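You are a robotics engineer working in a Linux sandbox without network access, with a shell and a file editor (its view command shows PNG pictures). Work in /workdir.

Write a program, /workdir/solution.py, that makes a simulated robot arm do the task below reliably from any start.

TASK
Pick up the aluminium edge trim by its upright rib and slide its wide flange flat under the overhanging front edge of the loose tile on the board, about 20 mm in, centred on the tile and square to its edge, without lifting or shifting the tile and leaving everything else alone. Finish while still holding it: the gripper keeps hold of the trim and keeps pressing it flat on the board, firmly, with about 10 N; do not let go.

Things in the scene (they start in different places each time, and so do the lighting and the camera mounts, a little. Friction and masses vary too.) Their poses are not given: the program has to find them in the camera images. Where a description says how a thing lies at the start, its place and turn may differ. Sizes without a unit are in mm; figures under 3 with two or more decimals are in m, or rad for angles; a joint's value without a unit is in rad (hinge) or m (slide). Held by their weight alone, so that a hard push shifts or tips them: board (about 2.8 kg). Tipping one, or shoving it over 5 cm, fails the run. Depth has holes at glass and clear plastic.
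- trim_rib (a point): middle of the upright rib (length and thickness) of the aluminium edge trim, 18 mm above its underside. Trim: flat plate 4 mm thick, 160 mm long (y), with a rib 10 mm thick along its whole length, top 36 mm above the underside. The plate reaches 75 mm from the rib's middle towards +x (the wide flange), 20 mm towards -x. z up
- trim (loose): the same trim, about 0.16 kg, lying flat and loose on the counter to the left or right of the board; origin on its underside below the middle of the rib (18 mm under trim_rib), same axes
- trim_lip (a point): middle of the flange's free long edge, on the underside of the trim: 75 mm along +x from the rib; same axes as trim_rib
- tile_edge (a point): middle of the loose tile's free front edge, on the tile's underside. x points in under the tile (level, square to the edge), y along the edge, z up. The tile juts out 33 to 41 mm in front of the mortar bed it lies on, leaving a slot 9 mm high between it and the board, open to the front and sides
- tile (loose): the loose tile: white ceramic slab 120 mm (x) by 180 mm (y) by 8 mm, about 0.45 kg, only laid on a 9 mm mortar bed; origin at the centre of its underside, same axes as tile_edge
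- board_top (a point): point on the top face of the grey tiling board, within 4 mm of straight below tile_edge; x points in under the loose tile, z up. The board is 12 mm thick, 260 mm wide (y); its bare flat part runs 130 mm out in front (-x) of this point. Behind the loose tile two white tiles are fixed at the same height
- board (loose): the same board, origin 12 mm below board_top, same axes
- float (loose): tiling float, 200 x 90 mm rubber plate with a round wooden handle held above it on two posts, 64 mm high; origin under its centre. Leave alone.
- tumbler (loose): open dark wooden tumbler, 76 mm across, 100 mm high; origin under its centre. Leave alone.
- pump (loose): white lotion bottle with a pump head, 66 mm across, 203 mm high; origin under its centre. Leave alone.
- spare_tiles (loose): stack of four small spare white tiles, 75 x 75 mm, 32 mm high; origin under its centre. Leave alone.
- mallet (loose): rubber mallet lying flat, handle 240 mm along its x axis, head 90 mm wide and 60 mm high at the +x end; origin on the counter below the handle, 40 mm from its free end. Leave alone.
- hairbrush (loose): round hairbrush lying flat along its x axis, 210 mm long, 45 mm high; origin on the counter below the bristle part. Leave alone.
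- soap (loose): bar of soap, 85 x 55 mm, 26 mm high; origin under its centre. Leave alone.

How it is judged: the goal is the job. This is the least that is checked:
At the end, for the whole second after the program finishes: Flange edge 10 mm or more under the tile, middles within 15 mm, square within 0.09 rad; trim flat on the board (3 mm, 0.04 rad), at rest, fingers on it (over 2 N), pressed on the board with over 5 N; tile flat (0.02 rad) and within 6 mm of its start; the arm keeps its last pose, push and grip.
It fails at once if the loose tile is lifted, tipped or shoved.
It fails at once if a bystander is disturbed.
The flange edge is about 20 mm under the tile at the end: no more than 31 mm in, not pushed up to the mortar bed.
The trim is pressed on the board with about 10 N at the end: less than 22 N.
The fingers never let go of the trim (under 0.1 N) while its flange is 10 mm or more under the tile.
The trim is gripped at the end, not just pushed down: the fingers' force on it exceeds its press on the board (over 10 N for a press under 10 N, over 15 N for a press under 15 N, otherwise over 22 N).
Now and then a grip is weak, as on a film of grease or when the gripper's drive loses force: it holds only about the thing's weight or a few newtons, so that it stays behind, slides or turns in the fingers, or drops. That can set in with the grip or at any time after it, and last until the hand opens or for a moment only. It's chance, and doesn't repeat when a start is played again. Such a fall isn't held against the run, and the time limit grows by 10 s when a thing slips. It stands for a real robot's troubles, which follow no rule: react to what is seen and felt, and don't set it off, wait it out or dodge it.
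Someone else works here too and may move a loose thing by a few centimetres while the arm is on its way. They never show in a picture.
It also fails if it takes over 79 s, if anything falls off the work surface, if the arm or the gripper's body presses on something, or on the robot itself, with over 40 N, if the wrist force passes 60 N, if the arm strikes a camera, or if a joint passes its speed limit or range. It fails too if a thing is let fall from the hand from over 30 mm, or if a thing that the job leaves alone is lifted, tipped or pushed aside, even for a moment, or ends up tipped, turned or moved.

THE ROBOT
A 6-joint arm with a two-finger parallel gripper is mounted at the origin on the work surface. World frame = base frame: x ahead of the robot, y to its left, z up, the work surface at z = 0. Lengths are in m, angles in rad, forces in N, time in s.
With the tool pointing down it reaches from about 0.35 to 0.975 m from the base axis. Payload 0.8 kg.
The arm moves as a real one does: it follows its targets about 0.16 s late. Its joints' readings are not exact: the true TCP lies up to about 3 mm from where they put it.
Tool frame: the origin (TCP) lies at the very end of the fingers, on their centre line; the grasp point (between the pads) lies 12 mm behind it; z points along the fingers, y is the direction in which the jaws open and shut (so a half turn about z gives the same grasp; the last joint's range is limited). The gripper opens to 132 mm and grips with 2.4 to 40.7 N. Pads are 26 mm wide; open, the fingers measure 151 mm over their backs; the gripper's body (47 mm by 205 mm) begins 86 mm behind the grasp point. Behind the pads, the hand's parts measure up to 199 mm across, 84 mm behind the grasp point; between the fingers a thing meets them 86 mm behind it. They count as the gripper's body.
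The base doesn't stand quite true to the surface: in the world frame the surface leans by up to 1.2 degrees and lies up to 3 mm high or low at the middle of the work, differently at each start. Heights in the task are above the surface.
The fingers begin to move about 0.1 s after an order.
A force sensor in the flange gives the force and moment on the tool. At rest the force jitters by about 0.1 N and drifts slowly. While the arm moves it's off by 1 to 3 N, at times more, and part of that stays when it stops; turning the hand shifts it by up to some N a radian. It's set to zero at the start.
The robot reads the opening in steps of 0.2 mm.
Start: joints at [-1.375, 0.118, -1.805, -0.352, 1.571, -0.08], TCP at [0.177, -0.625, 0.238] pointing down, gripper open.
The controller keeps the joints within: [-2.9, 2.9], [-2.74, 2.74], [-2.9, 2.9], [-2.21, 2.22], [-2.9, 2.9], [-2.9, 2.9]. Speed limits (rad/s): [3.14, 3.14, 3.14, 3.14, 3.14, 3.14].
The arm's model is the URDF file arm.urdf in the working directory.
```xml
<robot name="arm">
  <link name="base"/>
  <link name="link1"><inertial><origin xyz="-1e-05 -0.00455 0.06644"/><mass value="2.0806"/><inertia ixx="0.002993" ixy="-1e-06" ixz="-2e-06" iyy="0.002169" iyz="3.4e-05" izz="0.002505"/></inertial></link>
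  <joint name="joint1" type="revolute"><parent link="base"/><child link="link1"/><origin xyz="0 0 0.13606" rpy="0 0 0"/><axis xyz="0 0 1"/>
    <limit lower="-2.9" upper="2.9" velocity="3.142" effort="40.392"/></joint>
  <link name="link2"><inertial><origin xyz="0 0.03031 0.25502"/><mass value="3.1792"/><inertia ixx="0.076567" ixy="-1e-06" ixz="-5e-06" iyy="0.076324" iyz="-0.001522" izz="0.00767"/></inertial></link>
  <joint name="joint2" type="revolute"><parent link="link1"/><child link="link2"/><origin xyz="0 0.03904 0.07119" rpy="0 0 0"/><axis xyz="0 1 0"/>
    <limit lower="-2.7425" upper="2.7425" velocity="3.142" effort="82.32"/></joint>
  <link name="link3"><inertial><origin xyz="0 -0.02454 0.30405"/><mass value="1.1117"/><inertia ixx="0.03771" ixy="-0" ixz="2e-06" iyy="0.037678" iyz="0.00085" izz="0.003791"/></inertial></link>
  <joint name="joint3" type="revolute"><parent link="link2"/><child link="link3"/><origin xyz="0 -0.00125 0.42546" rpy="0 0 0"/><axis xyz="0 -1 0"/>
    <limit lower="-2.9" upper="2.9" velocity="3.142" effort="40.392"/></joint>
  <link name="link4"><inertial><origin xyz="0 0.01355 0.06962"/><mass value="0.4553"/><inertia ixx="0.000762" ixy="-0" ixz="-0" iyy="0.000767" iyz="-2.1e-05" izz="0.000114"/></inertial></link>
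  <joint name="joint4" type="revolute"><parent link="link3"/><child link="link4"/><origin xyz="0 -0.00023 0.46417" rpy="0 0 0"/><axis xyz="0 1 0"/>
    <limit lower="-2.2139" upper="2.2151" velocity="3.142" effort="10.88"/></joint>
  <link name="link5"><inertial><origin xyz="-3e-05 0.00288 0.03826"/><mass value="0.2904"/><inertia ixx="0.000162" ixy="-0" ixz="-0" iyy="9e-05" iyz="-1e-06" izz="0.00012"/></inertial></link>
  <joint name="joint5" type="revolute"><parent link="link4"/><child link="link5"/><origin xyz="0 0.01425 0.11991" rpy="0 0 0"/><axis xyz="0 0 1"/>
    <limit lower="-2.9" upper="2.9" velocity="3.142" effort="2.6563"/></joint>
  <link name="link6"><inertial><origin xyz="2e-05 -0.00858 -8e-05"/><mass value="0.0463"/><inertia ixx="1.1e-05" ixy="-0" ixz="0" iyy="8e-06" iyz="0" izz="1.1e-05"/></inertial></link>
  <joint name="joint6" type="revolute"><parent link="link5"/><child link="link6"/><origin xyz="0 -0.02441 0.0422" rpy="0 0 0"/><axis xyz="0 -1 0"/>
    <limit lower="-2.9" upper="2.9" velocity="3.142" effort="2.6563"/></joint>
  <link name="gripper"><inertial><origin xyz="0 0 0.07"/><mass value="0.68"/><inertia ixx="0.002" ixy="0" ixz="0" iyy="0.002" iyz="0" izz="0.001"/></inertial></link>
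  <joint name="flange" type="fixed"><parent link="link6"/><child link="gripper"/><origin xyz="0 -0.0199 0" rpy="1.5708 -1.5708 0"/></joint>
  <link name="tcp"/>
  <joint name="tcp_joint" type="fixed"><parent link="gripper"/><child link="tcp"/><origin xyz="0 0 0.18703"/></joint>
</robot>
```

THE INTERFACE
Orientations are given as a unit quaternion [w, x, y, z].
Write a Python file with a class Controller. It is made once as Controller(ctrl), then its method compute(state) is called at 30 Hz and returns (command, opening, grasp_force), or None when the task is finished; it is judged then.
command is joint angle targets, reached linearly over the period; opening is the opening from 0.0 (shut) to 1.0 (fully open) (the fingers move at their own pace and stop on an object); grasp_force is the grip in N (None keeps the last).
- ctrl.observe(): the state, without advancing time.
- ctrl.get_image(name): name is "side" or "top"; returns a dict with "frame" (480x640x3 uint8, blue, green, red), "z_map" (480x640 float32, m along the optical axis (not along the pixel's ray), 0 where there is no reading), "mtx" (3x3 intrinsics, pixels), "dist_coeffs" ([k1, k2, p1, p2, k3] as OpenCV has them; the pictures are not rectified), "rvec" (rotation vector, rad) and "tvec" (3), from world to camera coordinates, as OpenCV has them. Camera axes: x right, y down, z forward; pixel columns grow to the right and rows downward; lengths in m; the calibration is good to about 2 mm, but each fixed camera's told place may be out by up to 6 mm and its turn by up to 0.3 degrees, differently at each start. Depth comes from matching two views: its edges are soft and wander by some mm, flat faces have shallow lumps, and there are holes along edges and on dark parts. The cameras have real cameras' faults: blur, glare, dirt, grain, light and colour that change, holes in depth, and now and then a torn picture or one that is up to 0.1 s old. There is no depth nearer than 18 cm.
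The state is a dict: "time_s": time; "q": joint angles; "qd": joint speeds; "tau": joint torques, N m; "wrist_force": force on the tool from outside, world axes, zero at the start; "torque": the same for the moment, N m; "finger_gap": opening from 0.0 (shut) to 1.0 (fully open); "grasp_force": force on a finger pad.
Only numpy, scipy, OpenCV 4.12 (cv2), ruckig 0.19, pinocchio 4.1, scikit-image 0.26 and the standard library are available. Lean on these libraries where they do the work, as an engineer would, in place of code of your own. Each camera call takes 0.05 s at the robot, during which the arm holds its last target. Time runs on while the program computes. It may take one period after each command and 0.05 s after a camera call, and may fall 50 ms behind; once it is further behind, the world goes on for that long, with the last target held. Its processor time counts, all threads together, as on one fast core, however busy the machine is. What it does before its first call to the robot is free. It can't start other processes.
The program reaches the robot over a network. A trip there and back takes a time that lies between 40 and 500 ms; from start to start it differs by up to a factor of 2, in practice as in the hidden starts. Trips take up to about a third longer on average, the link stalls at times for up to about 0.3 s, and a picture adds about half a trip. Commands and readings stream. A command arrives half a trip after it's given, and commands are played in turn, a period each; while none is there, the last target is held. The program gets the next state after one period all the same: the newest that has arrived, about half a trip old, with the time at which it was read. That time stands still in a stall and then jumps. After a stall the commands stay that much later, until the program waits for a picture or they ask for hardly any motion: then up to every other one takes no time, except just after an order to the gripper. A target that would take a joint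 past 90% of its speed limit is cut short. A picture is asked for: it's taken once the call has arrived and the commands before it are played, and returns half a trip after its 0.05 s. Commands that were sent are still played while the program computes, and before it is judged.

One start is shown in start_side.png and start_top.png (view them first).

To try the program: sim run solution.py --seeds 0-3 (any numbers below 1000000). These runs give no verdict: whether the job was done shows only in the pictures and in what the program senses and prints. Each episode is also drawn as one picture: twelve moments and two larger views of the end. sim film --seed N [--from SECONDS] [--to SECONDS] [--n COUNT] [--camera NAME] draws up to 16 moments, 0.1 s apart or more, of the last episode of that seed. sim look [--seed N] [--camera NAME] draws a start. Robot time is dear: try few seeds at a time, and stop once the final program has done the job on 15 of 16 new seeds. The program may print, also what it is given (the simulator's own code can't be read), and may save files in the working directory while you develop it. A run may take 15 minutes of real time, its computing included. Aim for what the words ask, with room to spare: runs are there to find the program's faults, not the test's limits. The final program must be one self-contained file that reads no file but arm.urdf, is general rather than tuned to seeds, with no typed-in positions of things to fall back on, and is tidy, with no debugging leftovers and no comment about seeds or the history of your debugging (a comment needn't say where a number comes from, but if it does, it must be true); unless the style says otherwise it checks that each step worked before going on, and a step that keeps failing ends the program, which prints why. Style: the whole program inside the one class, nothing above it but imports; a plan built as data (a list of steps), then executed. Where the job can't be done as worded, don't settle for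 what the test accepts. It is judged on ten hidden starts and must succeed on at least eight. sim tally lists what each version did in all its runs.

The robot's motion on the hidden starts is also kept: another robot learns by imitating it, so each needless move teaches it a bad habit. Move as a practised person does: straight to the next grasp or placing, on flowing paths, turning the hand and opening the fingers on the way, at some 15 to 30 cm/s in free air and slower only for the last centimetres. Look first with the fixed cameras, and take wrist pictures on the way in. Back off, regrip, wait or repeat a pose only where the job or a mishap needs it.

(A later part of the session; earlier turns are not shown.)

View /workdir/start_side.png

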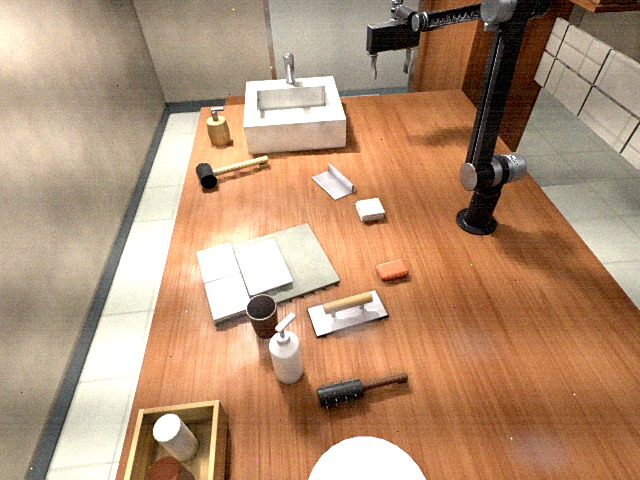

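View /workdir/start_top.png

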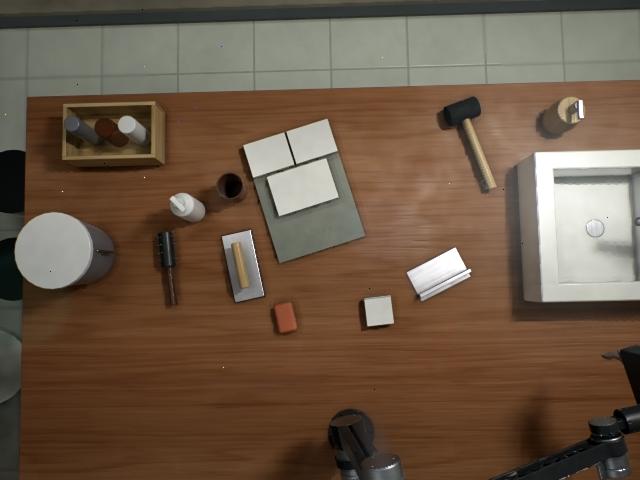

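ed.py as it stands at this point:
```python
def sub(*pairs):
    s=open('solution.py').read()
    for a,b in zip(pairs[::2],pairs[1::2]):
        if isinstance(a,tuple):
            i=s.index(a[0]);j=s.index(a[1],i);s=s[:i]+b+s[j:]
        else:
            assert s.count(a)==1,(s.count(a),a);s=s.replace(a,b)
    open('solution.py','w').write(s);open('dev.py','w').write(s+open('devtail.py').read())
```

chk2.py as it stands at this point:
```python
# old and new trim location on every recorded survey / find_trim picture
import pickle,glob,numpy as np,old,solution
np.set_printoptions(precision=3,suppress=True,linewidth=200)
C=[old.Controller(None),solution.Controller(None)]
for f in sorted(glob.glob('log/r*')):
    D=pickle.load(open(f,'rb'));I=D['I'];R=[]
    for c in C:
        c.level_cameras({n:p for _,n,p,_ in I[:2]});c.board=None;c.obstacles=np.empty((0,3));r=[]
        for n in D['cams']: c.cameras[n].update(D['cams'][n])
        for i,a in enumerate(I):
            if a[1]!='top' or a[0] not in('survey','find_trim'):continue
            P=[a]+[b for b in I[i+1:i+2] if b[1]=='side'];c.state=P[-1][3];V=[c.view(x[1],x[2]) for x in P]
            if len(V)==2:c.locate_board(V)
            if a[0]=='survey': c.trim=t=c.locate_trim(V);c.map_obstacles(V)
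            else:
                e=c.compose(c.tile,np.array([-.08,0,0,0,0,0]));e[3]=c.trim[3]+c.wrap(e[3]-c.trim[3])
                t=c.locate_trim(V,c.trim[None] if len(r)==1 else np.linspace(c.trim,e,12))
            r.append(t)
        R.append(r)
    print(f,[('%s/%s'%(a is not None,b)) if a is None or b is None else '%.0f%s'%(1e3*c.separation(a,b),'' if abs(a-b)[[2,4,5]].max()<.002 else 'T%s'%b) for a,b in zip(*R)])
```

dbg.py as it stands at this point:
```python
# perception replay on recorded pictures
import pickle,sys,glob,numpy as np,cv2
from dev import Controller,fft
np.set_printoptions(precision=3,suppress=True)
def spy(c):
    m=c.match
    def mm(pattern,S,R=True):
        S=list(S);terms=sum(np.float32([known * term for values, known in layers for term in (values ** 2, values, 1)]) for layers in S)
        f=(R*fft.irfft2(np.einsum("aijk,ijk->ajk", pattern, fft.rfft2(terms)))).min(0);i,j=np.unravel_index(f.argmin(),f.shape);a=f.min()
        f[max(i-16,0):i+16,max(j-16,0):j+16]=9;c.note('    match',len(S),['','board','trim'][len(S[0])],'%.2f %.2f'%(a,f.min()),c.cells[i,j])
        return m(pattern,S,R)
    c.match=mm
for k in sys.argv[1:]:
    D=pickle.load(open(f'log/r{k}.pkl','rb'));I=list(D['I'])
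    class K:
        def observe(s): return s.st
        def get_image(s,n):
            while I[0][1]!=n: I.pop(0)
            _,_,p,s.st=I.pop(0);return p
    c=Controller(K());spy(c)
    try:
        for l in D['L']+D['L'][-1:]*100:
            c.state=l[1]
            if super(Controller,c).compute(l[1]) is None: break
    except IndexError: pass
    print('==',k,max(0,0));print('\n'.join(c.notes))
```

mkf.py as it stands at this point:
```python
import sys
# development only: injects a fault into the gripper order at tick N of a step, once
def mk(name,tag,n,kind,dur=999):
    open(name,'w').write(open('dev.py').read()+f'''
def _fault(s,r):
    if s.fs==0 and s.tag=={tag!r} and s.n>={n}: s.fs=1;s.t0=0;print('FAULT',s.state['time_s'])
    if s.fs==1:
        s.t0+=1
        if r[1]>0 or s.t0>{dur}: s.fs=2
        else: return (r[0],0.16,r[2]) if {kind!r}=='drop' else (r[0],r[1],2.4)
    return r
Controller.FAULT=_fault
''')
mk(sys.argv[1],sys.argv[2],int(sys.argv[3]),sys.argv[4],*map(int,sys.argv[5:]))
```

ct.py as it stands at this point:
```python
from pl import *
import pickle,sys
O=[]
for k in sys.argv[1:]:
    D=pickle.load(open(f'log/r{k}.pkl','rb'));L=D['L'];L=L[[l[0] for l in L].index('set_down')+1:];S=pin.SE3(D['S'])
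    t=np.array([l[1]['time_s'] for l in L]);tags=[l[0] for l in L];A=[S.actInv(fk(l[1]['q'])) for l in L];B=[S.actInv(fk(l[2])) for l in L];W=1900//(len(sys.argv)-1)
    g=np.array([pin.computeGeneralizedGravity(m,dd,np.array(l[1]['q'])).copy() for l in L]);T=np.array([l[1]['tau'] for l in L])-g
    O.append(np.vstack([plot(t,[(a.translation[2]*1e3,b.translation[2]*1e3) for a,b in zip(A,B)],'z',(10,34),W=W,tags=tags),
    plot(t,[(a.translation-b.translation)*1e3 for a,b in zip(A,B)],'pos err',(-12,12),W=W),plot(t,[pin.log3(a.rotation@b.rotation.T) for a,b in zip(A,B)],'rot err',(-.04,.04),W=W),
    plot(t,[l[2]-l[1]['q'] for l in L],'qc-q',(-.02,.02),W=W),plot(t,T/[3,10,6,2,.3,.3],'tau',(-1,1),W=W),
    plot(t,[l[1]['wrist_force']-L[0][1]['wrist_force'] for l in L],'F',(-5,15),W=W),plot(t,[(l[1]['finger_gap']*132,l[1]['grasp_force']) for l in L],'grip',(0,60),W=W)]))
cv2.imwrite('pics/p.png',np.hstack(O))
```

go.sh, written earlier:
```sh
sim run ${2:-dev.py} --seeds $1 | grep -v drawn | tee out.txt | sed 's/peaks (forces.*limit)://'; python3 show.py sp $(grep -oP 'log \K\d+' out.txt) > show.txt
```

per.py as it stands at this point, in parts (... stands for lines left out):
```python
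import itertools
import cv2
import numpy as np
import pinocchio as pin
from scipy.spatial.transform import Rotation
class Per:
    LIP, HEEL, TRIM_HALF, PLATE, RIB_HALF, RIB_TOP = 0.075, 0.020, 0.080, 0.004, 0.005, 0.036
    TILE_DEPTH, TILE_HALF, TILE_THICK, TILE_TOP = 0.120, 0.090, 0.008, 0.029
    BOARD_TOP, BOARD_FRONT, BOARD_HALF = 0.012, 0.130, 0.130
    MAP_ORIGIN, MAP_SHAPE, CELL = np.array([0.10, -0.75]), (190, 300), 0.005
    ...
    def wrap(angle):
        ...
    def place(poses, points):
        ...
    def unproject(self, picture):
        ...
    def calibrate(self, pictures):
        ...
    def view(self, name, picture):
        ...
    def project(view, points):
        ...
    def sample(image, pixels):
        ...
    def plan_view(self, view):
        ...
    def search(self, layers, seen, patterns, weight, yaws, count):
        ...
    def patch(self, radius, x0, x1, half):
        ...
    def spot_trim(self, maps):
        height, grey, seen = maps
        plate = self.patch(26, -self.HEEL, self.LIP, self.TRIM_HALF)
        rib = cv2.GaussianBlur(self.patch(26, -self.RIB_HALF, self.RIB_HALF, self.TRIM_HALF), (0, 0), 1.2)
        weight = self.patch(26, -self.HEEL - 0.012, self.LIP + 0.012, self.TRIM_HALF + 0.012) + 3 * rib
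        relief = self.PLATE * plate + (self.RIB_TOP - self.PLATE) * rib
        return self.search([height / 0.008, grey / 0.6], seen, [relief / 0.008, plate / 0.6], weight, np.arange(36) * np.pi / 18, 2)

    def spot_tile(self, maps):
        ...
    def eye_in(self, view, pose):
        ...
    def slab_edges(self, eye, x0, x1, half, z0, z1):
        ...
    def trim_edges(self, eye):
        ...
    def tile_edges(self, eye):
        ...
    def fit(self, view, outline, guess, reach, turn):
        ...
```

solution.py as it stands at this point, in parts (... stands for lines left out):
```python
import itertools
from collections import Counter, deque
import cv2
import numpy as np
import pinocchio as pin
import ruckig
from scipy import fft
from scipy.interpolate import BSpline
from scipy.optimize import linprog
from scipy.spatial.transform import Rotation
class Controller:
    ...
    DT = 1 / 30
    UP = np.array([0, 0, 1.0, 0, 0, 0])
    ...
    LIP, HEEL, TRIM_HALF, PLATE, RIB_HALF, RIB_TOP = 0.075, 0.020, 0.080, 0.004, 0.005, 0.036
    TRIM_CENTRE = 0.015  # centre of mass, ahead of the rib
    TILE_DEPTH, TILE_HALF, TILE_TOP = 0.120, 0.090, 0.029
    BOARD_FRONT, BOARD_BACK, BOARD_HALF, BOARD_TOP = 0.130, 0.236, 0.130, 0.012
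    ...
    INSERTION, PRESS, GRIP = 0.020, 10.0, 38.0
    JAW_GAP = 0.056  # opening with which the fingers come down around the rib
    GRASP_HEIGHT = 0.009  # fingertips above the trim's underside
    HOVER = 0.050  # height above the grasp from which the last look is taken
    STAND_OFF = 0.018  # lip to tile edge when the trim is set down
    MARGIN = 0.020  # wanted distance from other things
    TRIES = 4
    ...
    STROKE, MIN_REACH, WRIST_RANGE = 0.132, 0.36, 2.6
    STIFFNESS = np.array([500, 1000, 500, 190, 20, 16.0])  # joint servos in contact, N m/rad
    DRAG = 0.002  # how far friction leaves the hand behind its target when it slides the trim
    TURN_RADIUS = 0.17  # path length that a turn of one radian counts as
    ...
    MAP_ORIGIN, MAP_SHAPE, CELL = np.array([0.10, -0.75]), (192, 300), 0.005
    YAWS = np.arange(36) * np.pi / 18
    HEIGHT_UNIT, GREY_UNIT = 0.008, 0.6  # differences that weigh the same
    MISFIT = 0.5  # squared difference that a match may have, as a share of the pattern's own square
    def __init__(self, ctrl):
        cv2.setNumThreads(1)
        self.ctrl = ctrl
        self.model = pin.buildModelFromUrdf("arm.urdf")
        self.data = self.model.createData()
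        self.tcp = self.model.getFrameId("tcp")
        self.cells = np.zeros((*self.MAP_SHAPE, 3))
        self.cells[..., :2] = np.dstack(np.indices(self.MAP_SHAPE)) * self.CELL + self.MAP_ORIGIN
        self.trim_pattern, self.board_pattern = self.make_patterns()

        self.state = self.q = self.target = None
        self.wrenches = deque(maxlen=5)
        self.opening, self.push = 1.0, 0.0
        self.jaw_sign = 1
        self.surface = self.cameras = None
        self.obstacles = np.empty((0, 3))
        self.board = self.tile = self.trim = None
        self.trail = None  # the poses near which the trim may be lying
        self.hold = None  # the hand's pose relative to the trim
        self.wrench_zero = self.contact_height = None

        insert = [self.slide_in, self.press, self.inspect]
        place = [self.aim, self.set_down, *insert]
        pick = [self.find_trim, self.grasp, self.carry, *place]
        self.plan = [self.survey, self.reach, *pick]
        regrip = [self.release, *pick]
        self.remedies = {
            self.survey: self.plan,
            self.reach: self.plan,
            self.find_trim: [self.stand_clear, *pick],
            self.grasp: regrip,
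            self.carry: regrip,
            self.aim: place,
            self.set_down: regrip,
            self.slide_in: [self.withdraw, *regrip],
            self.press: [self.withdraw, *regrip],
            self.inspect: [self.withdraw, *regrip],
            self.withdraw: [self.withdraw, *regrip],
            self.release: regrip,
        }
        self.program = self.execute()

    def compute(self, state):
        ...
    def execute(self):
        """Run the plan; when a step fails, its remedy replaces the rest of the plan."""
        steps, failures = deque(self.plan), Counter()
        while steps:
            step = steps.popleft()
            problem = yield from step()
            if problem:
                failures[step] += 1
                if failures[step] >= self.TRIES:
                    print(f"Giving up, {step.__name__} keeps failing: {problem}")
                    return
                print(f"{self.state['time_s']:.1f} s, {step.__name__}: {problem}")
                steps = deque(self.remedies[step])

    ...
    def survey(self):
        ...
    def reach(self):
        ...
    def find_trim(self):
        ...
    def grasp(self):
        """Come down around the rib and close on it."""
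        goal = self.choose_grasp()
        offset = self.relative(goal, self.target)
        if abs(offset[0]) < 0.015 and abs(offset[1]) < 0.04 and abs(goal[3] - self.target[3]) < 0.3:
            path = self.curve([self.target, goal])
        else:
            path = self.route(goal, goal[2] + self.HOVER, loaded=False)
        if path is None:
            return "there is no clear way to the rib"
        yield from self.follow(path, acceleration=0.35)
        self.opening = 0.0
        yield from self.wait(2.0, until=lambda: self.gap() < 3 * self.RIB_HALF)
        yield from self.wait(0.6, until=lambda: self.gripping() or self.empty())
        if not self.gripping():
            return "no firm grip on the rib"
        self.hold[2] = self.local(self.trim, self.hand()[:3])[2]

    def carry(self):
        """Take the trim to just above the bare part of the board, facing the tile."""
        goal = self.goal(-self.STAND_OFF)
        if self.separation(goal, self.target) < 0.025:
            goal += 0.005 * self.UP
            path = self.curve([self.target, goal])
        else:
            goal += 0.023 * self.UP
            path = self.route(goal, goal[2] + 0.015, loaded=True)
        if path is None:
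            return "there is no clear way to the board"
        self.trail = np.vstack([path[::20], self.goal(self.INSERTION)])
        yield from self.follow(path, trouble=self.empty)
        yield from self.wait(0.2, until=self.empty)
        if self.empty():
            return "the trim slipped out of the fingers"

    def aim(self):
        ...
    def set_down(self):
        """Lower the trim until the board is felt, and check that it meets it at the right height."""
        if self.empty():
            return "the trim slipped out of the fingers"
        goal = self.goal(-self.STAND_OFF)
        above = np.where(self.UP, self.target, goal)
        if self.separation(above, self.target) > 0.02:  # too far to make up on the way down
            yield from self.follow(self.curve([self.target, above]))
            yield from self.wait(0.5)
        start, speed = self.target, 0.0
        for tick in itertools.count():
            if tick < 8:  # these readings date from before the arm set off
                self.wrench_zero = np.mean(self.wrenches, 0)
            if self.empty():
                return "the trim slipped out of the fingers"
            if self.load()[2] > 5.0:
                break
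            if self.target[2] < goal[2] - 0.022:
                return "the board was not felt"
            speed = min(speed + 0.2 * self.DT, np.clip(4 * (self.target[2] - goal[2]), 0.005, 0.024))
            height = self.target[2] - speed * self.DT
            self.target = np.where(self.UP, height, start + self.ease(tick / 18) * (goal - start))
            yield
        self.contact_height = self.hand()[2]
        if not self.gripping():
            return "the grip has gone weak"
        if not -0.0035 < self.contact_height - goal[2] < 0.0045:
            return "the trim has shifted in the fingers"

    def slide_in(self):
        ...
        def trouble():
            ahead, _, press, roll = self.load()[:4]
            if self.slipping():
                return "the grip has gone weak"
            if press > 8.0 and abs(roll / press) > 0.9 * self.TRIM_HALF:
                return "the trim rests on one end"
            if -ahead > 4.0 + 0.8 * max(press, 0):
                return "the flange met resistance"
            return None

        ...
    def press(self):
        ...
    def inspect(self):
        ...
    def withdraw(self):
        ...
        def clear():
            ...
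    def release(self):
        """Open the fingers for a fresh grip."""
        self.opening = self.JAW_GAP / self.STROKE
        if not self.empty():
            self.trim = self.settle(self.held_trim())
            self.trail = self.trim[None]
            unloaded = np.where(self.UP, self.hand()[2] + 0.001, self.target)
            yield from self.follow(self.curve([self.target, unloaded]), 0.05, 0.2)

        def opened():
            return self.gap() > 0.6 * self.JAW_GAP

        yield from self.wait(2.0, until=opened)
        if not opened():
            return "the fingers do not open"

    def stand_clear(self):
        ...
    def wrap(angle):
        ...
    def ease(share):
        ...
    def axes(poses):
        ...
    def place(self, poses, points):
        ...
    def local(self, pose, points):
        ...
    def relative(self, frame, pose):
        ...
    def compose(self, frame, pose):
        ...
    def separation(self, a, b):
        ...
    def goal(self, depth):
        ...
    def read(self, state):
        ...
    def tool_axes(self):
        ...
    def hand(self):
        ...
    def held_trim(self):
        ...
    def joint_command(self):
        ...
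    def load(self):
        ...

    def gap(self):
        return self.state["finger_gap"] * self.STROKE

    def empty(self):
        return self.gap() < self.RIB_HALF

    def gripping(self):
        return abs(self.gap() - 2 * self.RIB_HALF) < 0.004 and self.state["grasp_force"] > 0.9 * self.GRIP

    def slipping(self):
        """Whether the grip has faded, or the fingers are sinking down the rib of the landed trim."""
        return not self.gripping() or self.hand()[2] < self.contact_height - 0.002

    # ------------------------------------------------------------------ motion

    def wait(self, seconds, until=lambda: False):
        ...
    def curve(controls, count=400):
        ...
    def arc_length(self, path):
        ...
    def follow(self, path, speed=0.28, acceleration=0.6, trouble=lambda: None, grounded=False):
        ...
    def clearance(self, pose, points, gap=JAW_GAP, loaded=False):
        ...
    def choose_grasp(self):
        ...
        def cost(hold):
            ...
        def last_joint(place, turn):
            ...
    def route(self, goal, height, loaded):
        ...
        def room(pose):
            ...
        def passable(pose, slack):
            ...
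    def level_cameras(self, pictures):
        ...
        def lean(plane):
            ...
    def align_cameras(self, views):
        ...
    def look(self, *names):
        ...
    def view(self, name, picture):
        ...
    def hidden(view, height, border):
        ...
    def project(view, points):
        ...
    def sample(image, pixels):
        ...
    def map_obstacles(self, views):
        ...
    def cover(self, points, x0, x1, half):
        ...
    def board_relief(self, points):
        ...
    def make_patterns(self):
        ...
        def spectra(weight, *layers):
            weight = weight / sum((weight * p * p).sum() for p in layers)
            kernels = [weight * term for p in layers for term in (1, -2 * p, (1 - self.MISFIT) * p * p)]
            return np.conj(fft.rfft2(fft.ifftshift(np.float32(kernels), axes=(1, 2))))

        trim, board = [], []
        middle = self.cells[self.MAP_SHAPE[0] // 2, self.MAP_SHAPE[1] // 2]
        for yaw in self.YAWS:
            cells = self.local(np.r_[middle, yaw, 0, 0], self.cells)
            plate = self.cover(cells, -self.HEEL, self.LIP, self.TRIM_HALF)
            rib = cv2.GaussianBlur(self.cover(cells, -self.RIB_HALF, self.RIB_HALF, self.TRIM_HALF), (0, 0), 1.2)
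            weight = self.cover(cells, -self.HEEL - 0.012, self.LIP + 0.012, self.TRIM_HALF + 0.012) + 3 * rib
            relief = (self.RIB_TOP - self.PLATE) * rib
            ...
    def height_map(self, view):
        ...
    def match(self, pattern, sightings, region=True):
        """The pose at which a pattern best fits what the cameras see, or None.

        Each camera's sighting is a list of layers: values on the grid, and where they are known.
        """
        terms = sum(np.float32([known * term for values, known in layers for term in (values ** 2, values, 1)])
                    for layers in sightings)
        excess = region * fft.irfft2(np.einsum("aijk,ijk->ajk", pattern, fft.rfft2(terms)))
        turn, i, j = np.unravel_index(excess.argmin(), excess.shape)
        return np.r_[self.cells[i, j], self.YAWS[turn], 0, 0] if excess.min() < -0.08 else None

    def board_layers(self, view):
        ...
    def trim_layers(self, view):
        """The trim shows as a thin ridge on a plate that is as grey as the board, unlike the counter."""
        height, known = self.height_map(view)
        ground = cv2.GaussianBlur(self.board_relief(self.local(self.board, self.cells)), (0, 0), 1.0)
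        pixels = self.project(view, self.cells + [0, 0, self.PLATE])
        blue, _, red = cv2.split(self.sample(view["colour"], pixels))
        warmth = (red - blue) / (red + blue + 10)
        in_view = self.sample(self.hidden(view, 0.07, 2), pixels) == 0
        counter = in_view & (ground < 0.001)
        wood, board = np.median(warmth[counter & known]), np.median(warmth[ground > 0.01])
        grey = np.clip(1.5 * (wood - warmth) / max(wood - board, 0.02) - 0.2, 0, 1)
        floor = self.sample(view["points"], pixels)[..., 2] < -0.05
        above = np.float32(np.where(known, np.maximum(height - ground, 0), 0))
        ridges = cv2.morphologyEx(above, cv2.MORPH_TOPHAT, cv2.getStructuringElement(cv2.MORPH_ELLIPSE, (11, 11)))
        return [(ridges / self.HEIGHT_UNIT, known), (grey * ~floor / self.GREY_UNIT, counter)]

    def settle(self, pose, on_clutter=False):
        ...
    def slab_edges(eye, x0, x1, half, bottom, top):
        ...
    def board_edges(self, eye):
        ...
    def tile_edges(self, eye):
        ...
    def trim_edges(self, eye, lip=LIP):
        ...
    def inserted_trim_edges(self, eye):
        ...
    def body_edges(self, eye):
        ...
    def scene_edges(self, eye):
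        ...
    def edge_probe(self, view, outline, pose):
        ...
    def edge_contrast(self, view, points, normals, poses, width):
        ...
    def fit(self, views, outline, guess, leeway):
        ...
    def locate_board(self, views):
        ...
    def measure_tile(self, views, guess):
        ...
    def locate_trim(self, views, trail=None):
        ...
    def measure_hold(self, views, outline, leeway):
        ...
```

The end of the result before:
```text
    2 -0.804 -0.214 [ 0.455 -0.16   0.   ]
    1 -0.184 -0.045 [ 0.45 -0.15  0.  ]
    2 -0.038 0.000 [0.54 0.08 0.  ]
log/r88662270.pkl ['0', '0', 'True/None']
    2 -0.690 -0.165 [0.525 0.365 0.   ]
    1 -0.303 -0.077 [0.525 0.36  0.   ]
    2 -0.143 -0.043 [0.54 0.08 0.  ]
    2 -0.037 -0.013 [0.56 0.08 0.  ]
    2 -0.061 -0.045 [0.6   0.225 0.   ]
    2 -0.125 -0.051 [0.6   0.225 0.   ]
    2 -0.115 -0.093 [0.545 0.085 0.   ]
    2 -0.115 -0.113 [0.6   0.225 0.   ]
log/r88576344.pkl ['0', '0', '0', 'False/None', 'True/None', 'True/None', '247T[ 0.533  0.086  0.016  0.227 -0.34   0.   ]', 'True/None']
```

```bash
cd /workdir; python3 - <<'E'
from ed import sub
sub(('        above = np.float32(np.where','(grey * ~floor'),'''        relief = np.float32(np.where(known, height - ground, 0))
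        base = cv2.morphologyEx(relief, cv2.MORPH_OPEN, cv2.getStructuringElement(cv2.MORPH_ELLIPSE, (11, 11)))
        relief -= np.maximum(base - self.PLATE, 0)  # a dropped trim may rest on something
        return [(relief / self.HEIGHT_UNIT, known), ''',
'relief = (self.RIB_TOP - self.PLATE) * rib','relief = self.PLATE * plate + (self.RIB_TOP - self.PLATE) * rib',
'excess.min() < -0.08','excess.min() < -0.05')
E
python3 chk2.py; python3 dbg.py 15686756 88662270 88665644 88653085| grep -E "==|match . trim"
```

```text
log/r15686756.pkl ['1', '0', 'False/[ 0.434  0.188  0.012  5.495 -0.19  -0.143]', 'False/[ 0.434  0.187  0.013  5.493 -0.185 -0.155]', 'False/[ 0.431  0.191  0.013  5.501 -0.185 -0.155]', 'False/[ 0.432  0.191  0.013  5.477 -0.186 -0.152]']
log/r15687616.pkl ['0', '1', '1']
log/r15689149.pkl ['0', '0', '0']
log/r15695952.pkl ['0', '1', '0', '0']
log/r87998840.pkl ['0', '0']
log/r87999776.pkl ['0', '1']
log/r88000130.pkl ['0', '1']
log/r88003375.pkl ['0', '1']
log/r88172960.pkl ['0', '0']
log/r88173217.pkl ['0', '0']
log/r88174406.pkl ['0', '0']
log/r88175044.pkl ['0', '1']
log/r88558963.pkl ['0', '1', 'False/None', 'False/None', 'False/None', 'False/[ 0.608  0.113  0.025  6.243 -0.398 -0.016]']
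log/r88576344.pkl ['0', '1', '0', 'False/[0.562 0.077 0.012 3.165 0.    0.   ]', 'True/None', 'True/None', 'True/None', 'True/None']
log/r88582649.pkl ['0', '0', 'False/None', 'False/[ 0.555  0.048  0.015  0.161 -0.25   0.   ]', 'False/[ 0.58   0.052  0.018  0.103 -0.344  0.028]', 'False/[ 0.56   0.049  0.015  0.216 -0.29   0.   ]']
log/r88599174.pkl ['1', '0', 'False/None', 'False/None', 'False/None', 'False/None']
log/r88651800.pkl ['0', '0']
log/r88652538.pkl ['0', '1']
log/r88653085.pkl ['0', '1']
log/r88662270.pkl ['0', '0', '0']
log/r88665041.pkl ['0', '1']
log/r88665644.pkl ['1', '0']
== 15686756 0
    match 1 trim -0.36 -0.24 [0.375 0.305 0.   ]
    match 2 trim -0.71 -0.20 [0.38 0.3  0.  ]
    match 1 trim -0.11 -0.02 [0.39 0.31 0.  ]
    match 2 trim -0.28 0.00 [0.385 0.3   0.   ]
    match 1 trim -0.17 -0.02 [0.435 0.195 0.   ]
    match 2 trim -0.35 -0.04 [0.43 0.19 0.  ]
== 88662270 0
    match 1 trim -0.43 -0.22 [ 0.46 -0.16  0.  ]
    match 2 trim -0.83 -0.21 [ 0.46 -0.16  0.  ]
    match 1 trim -0.19 0.00 [ 0.45 -0.15  0.  ]
    match 1 trim -0.09 0.00 [0.54 0.08 0.  ]
== 88665644 0
    match 1 trim -0.39 -0.24 [ 0.44 -0.31  0.  ]
    match 2 trim -0.70 -0.34 [ 0.445 -0.315  0.   ]
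    match 1 trim -0.07 0.00 [ 0.425 -0.315  0.   ]
    match 2 trim -0.27 0.00 [ 0.425 -0.32   0.   ]
== 88653085 0
    match 1 trim -0.37 -0.22 [0.525 0.365 0.   ]
    match 2 trim -0.74 -0.31 [0.525 0.365 0.   ]
    match 1 trim -0.36 -0.07 [0.53 0.36 0.  ]
```

```bash
cd /workdir; python3 - <<'E'
from ed import sub
s=open('solution.py').read().replace('return "the trim slipped out of the fingers"','return self.LOST').replace('return "the grip has gone weak"','return self.WEAK');open('solution.py','w').write(s)
sub('''    TRIES = 4
''','''    TRIES = 4
    LOST, WEAK = "the rib is not between the fingers", "the grip is weak"
''',
('        insert = [self.slide_in','        self.program ='),'''        place = [self.aim, self.set_down, self.slide_in, self.press, self.inspect]
        pick = [self.grasp, self.carry, *place]
        regrip = [self.release, *pick]
        self.plan = [self.survey, self.reach, self.find_trim, *pick]
        self.remedies = {  # by problem or, failing that, by step
            self.LOST: [self.release, self.find_trim, *pick],
            self.survey: self.plan,
            self.reach: self.plan,
            self.find_trim: [self.stand_clear, self.find_trim, *pick],
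            self.grasp: regrip,
            self.carry: regrip,
            self.aim: place,
            self.set_down: regrip,
            self.slide_in: [self.withdraw, *regrip],
            self.press: [self.withdraw, *regrip],
            self.inspect: [self.withdraw, *regrip],
            self.withdraw: [self.withdraw, *regrip],
            self.release: [self.release, self.find_trim, *pick],
        }
''',
'deque(self.remedies[step])','deque(self.remedies.get(problem) or self.remedies[step])',
'''            return "no firm grip on the rib"
''','''            return self.WEAK if self.on_rib() else self.LOST
''',
'''        if not self.empty():
            self.trim = self.settle(self.held_trim())
            self.trail = self.trim[None]
''','''        self.trim = self.settle(self.held_trim())
        if not self.empty():
''',
('    def gripping','    def slipping'),'''    def on_rib(self):
        return abs(self.gap() - 2 * self.RIB_HALF) < 0.004

    def gripping(self):
        return self.on_rib() and self.state["grasp_force"] > 0.9 * self.GRIP

''')
E
python3 mkf.py f1.py slide_in 28 weak; python3 mkf.py f2.py set_down 2 drop 7; python3 mkf.py f3.py carry 25 weak
for a in "14 f1.py" "7 f1.py" "15 f2.py" "9 f2.py" "16 f3.py"; do sh go.sh $a; grep -E "contact" show.txt; done
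```

```text
seed 14: ran (41.87 s, 0.88 s of it while the program computed)
   {'wrist_N': 13.84, 'joint_speed': 0.44}
  printed:
    15.8 s, slide_in: the trim rests on one end
    22.7 s, set_down: the grip is weak
    FAULT 28.9917
    29.8 s, slide_in: the grip is weak
    Done: flange 19.6 mm in, 3.3 mm off centre, 0.012 rad off square, pressed with 9.2 N
    log 16426726
1 run
  contact -0.7 [-0.7127 -0.9817  5.4755  0.5281  0.1735  0.0757]
  contact -6.6 [ 0.2964 -0.0853  5.3268  0.0568  0.1285  0.0051]
  contact -1.0 [-1.4191  0.5722  5.6284  0.1362  0.0681 -0.0013]
  contact -0.1 [-1.3743  1.0075  5.0652 -0.1296  0.0516 -0.0246]
seed 7: ran (34.43 s, 0.82 s of it while the program computed)
   {'wrist_N': 13.83, 'joint_speed': 0.57}
  printed:
    FAULT 15.6
    16.4 s, slide_in: the grip is weak
    23.9 s, set_down: the grip is weak
    Done: flange 19.6 mm in, -0.2 mm off centre, 0.008 rad off square, pressed with 10.6 N
    log 16461431
1 run
  contact -0.0 [-1.3367 -0.6918  5.0202 -0.2591  0.0689 -0.0732]
  contact -3.2 [-2.6869 -0.5968  5.1842 -0.0044  0.0099 -0.0018]
  contact -0.2 [-1.4826 -0.0953  5.6041 -0.0603  0.1176  0.006 ]
seed 15: ran (22.91 s, 0.61 s of it while the program computed)
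   {'wrist_N': 20.52, 'joint_speed': 0.47}
  printed:
    FAULT 11.1417
    11.9 s, set_down: the trim has shifted in the fingers
    Done: flange 22.9 mm in, -1.5 mm off centre, 0.005 rad off square, pressed with 9.5 N
    log 16485500
1 run
  contact 16.4 [-1.7881 -0.2052  5.5679 -0.029  -0.0391 -0.0072]
  contact -0.1 [-1.9256 -0.7618  5.6919 -0.0308 -0.0261  0.0156]
seed 9: ran (27.34 s, 1.31 s of it while the program computed)
   {'wrist_N': 20.95, 'joint_speed': 0.37}; upsets: ['trim was moved 22 mm at 3.0 s']
  printed:
    8.0 s, carry: the rib is not between the fingers
    FAULT 15.8
    16.6 s, set_down: the trim has shifted in the fingers
    Done: flange 20.0 mm in, -2.9 mm off centre, -0.007 rad off square, pressed with 10.0 N
    log 16516705
1 run
  contact 21.0 [-1.5074  0.2971  5.8812  0.0102 -0.0466  0.0177]
  contact -0.0 [-1.5343  0.6388  5.3586 -0.1329  0.1582 -0.0151]
seed 16: ran (23.02 s, 0.91 s of it while the program computed)
   {'wrist_N': 14.1, 'joint_speed': 0.56}; upsets: ['trim was moved 20 mm at 4.6 s']
  printed:
    FAULT 9.025
    12.9 s, set_down: the grip is weak
    Done: flange 19.9 mm in, 3.0 mm off centre, 0.010 rad off square, pressed with 11.1 N
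    log 16540601
1 run
  contact 5.4 [-1.416  -0.1087  5.602   0.0165  0.0488  0.0089]
  contact 0.1 [-1.5406 -0.3182  5.1149  0.0315  0.1317  0.0052]
```

```bash
cd /workdir; python3 ct.py 16426726 16461431; python3 show.py n 16426726 | grep -vE "board_edges"|head -50; python3 show.py x 16426726 16461431 16485500; python3 - <<'E'
import pickle,numpy as np
for k in (16426726,16461431,16485500,16516705,16540601):
    D=pickle.load(open(f'/workdir/log/r{k}.pkl','rb'));T=[f[3][0] for f in D['F'] if f[2]=='tile_edges'][1:]
    print(k,[np.round((t-T[0])[[0,1,3]]*1e3,1).tolist() for t in T])
E
```

View /workdir/pics/p.png

View /workdir/pics/z.png

```text
== 16426726
    fit 1 tile_edges [ 0.5741 -0.1121  0.      0.2215  0.      0.    ] [0.0005 0.0008 0.     0.005 ] 0.76
    fit 1 trim_edges [0.5238 0.4293 0.     4.2968 0.     0.    ] [-0.0012 -0.0007  0.      0.108 ] 0.82
    fit 1 trim_edges [0.5238 0.4293 0.     4.2968 0.     0.    ] [0. 0. 0. 0.] 0.82
    fit 1 scene_edges [ 0.577  -0.1171  0.      0.2165  0.      0.    ] [ 0.0035 -0.0042  0.      0.    ] 0.69
    fit 2 trim_edges [0.5249 0.4272 0.     4.2908 0.     0.    ] [-0.0001  0.0022  0.      0.102 ] 0.8
    fit 2 trim_edges [0.5249 0.4272 0.     4.2958 0.     0.    ] [0.    0.    0.    0.005] 0.8
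survey 0.0 None
reach 6.06 None
    fit 1 trim_edges [0.5259 0.4278 0.     4.2843 0.     0.    ] [-0.0041  0.0028  0.     -0.079 ] 0.82
    fit 1 trim_edges [0.5259 0.4278 0.     4.2843 0.     0.    ] [0. 0. 0. 0.] 0.81
find_trim 6.58 None
  hold [0.     0.     0.0091 0.     0.     0.    ]
grasp 8.39 None
carry 11.76 None
    fit 2 tile_edges [ 0.576  -0.1135  0.      0.2215  0.      0.    ] [0.0001 0.0019 0.     0.    ] 0.76
    fit 2 body_edges [ 0.4867 -0.1281  0.0441  0.222   0.0002  0.0001] [0.0016 0.0065 0.     0.    ] 0.74
    fit 2 trim_edges [ 0.4851 -0.1289  0.0349  0.222   0.0002  0.0001] [-0.0029  0.005   0.      0.    ] 0.64
  hold [-0.0013 -0.0055  0.0091  0.      0.      0.    ]
aim 12.74 None
  contact -0.7 [-0.7127 -0.9817  5.4755  0.5281  0.1735  0.0757]
set_down 15.24 None
slide_in 15.8 the trim rests on one end
withdraw 16.34 None
release 17.05 None
  hold [0.     0.     0.0092 0.     0.     0.    ]
grasp 18.31 None
carry 18.94 None
    fit 2 tile_edges [ 0.5753 -0.1127  0.      0.2165  0.      0.    ] [-0.0006  0.0027  0.     -0.005 ] 0.72
    fit 2 body_edges [ 0.4862 -0.1284  0.0261  0.2212  0.0003  0.0002] [0.0011 0.0057 0.     0.    ] 0.74
    fit 2 trim_edges [ 0.4898 -0.133   0.017   0.2212  0.0003  0.0002] [0.0024 0.0005 0.     0.    ] 0.65
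  hold [-0.0048 -0.      0.0092  0.      0.      0.    ]
aim 19.98 None
  contact -6.6 [ 0.2964 -0.0853  5.3268  0.0568  0.1285  0.0051]
set_down 22.66 the grip is weak
release 23.46 None
  hold [0.     0.     0.0061 0.     0.     0.    ]
grasp 24.73 None
carry 25.22 None
    fit 2 tile_edges [ 0.5759 -0.113   0.      0.2215  0.      0.    ] [-0.      0.0024  0.      0.    ] 0.75
    fit 2 body_edges [ 0.4874 -0.1272  0.0232  0.2175 -0.0002 -0.0004] [0.0027 0.005  0.     0.    ] 0.75
    fit 2 trim_edges [ 0.4876 -0.1342  0.0171  0.2175 -0.0002 -0.0004] [-0.0007 -0.0027  0.      0.    ] 0.67
  hold [-0.0024  0.0025  0.0061  0.      0.      0.    ]
aim 26.23 None
  contact -1.0 [-1.4191  0.5722  5.6284  0.1362  0.0681 -0.0013]
set_down 28.06 None
slide_in 29.77 the grip is weak
withdraw 31.23 None
release 31.82 None
  hold [0.     0.     0.0089 0.     0.     0.    ]
== 16426726
== 16461431
== 16485500
16426726 [[0.0, 0.0, 0.0], [-0.7, 0.9, -5.0], [-0.1, 0.5, 0.0], [-0.2, 0.5, 1.0], [-0.2, 0.5, -4.0]]
16461431 [[0.0, 0.0, 0.0], [0.6, -0.1, 0.0], [-0.0, -0.5, 0.0], [0.6, 0.4, -5.0]]
16485500 [[0.0, 0.0, 0.0], [-0.0, 0.2, 0.0], [0.4, 0.0, -5.0]]
16516705 [[0.0, 0.0, 0.0], [0.2, 0.0, 0.0], [0.2, 0.0, 0.0], [0.2, 0.0, 0.0], [0.1, 0.5, 0.0]]
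16540601 [[0.0, 0.0, 0.0], [0.0, -0.2, 2.5], [0.1, 0.1, -2.5], [0.1, 0.1, -2.5]]
```

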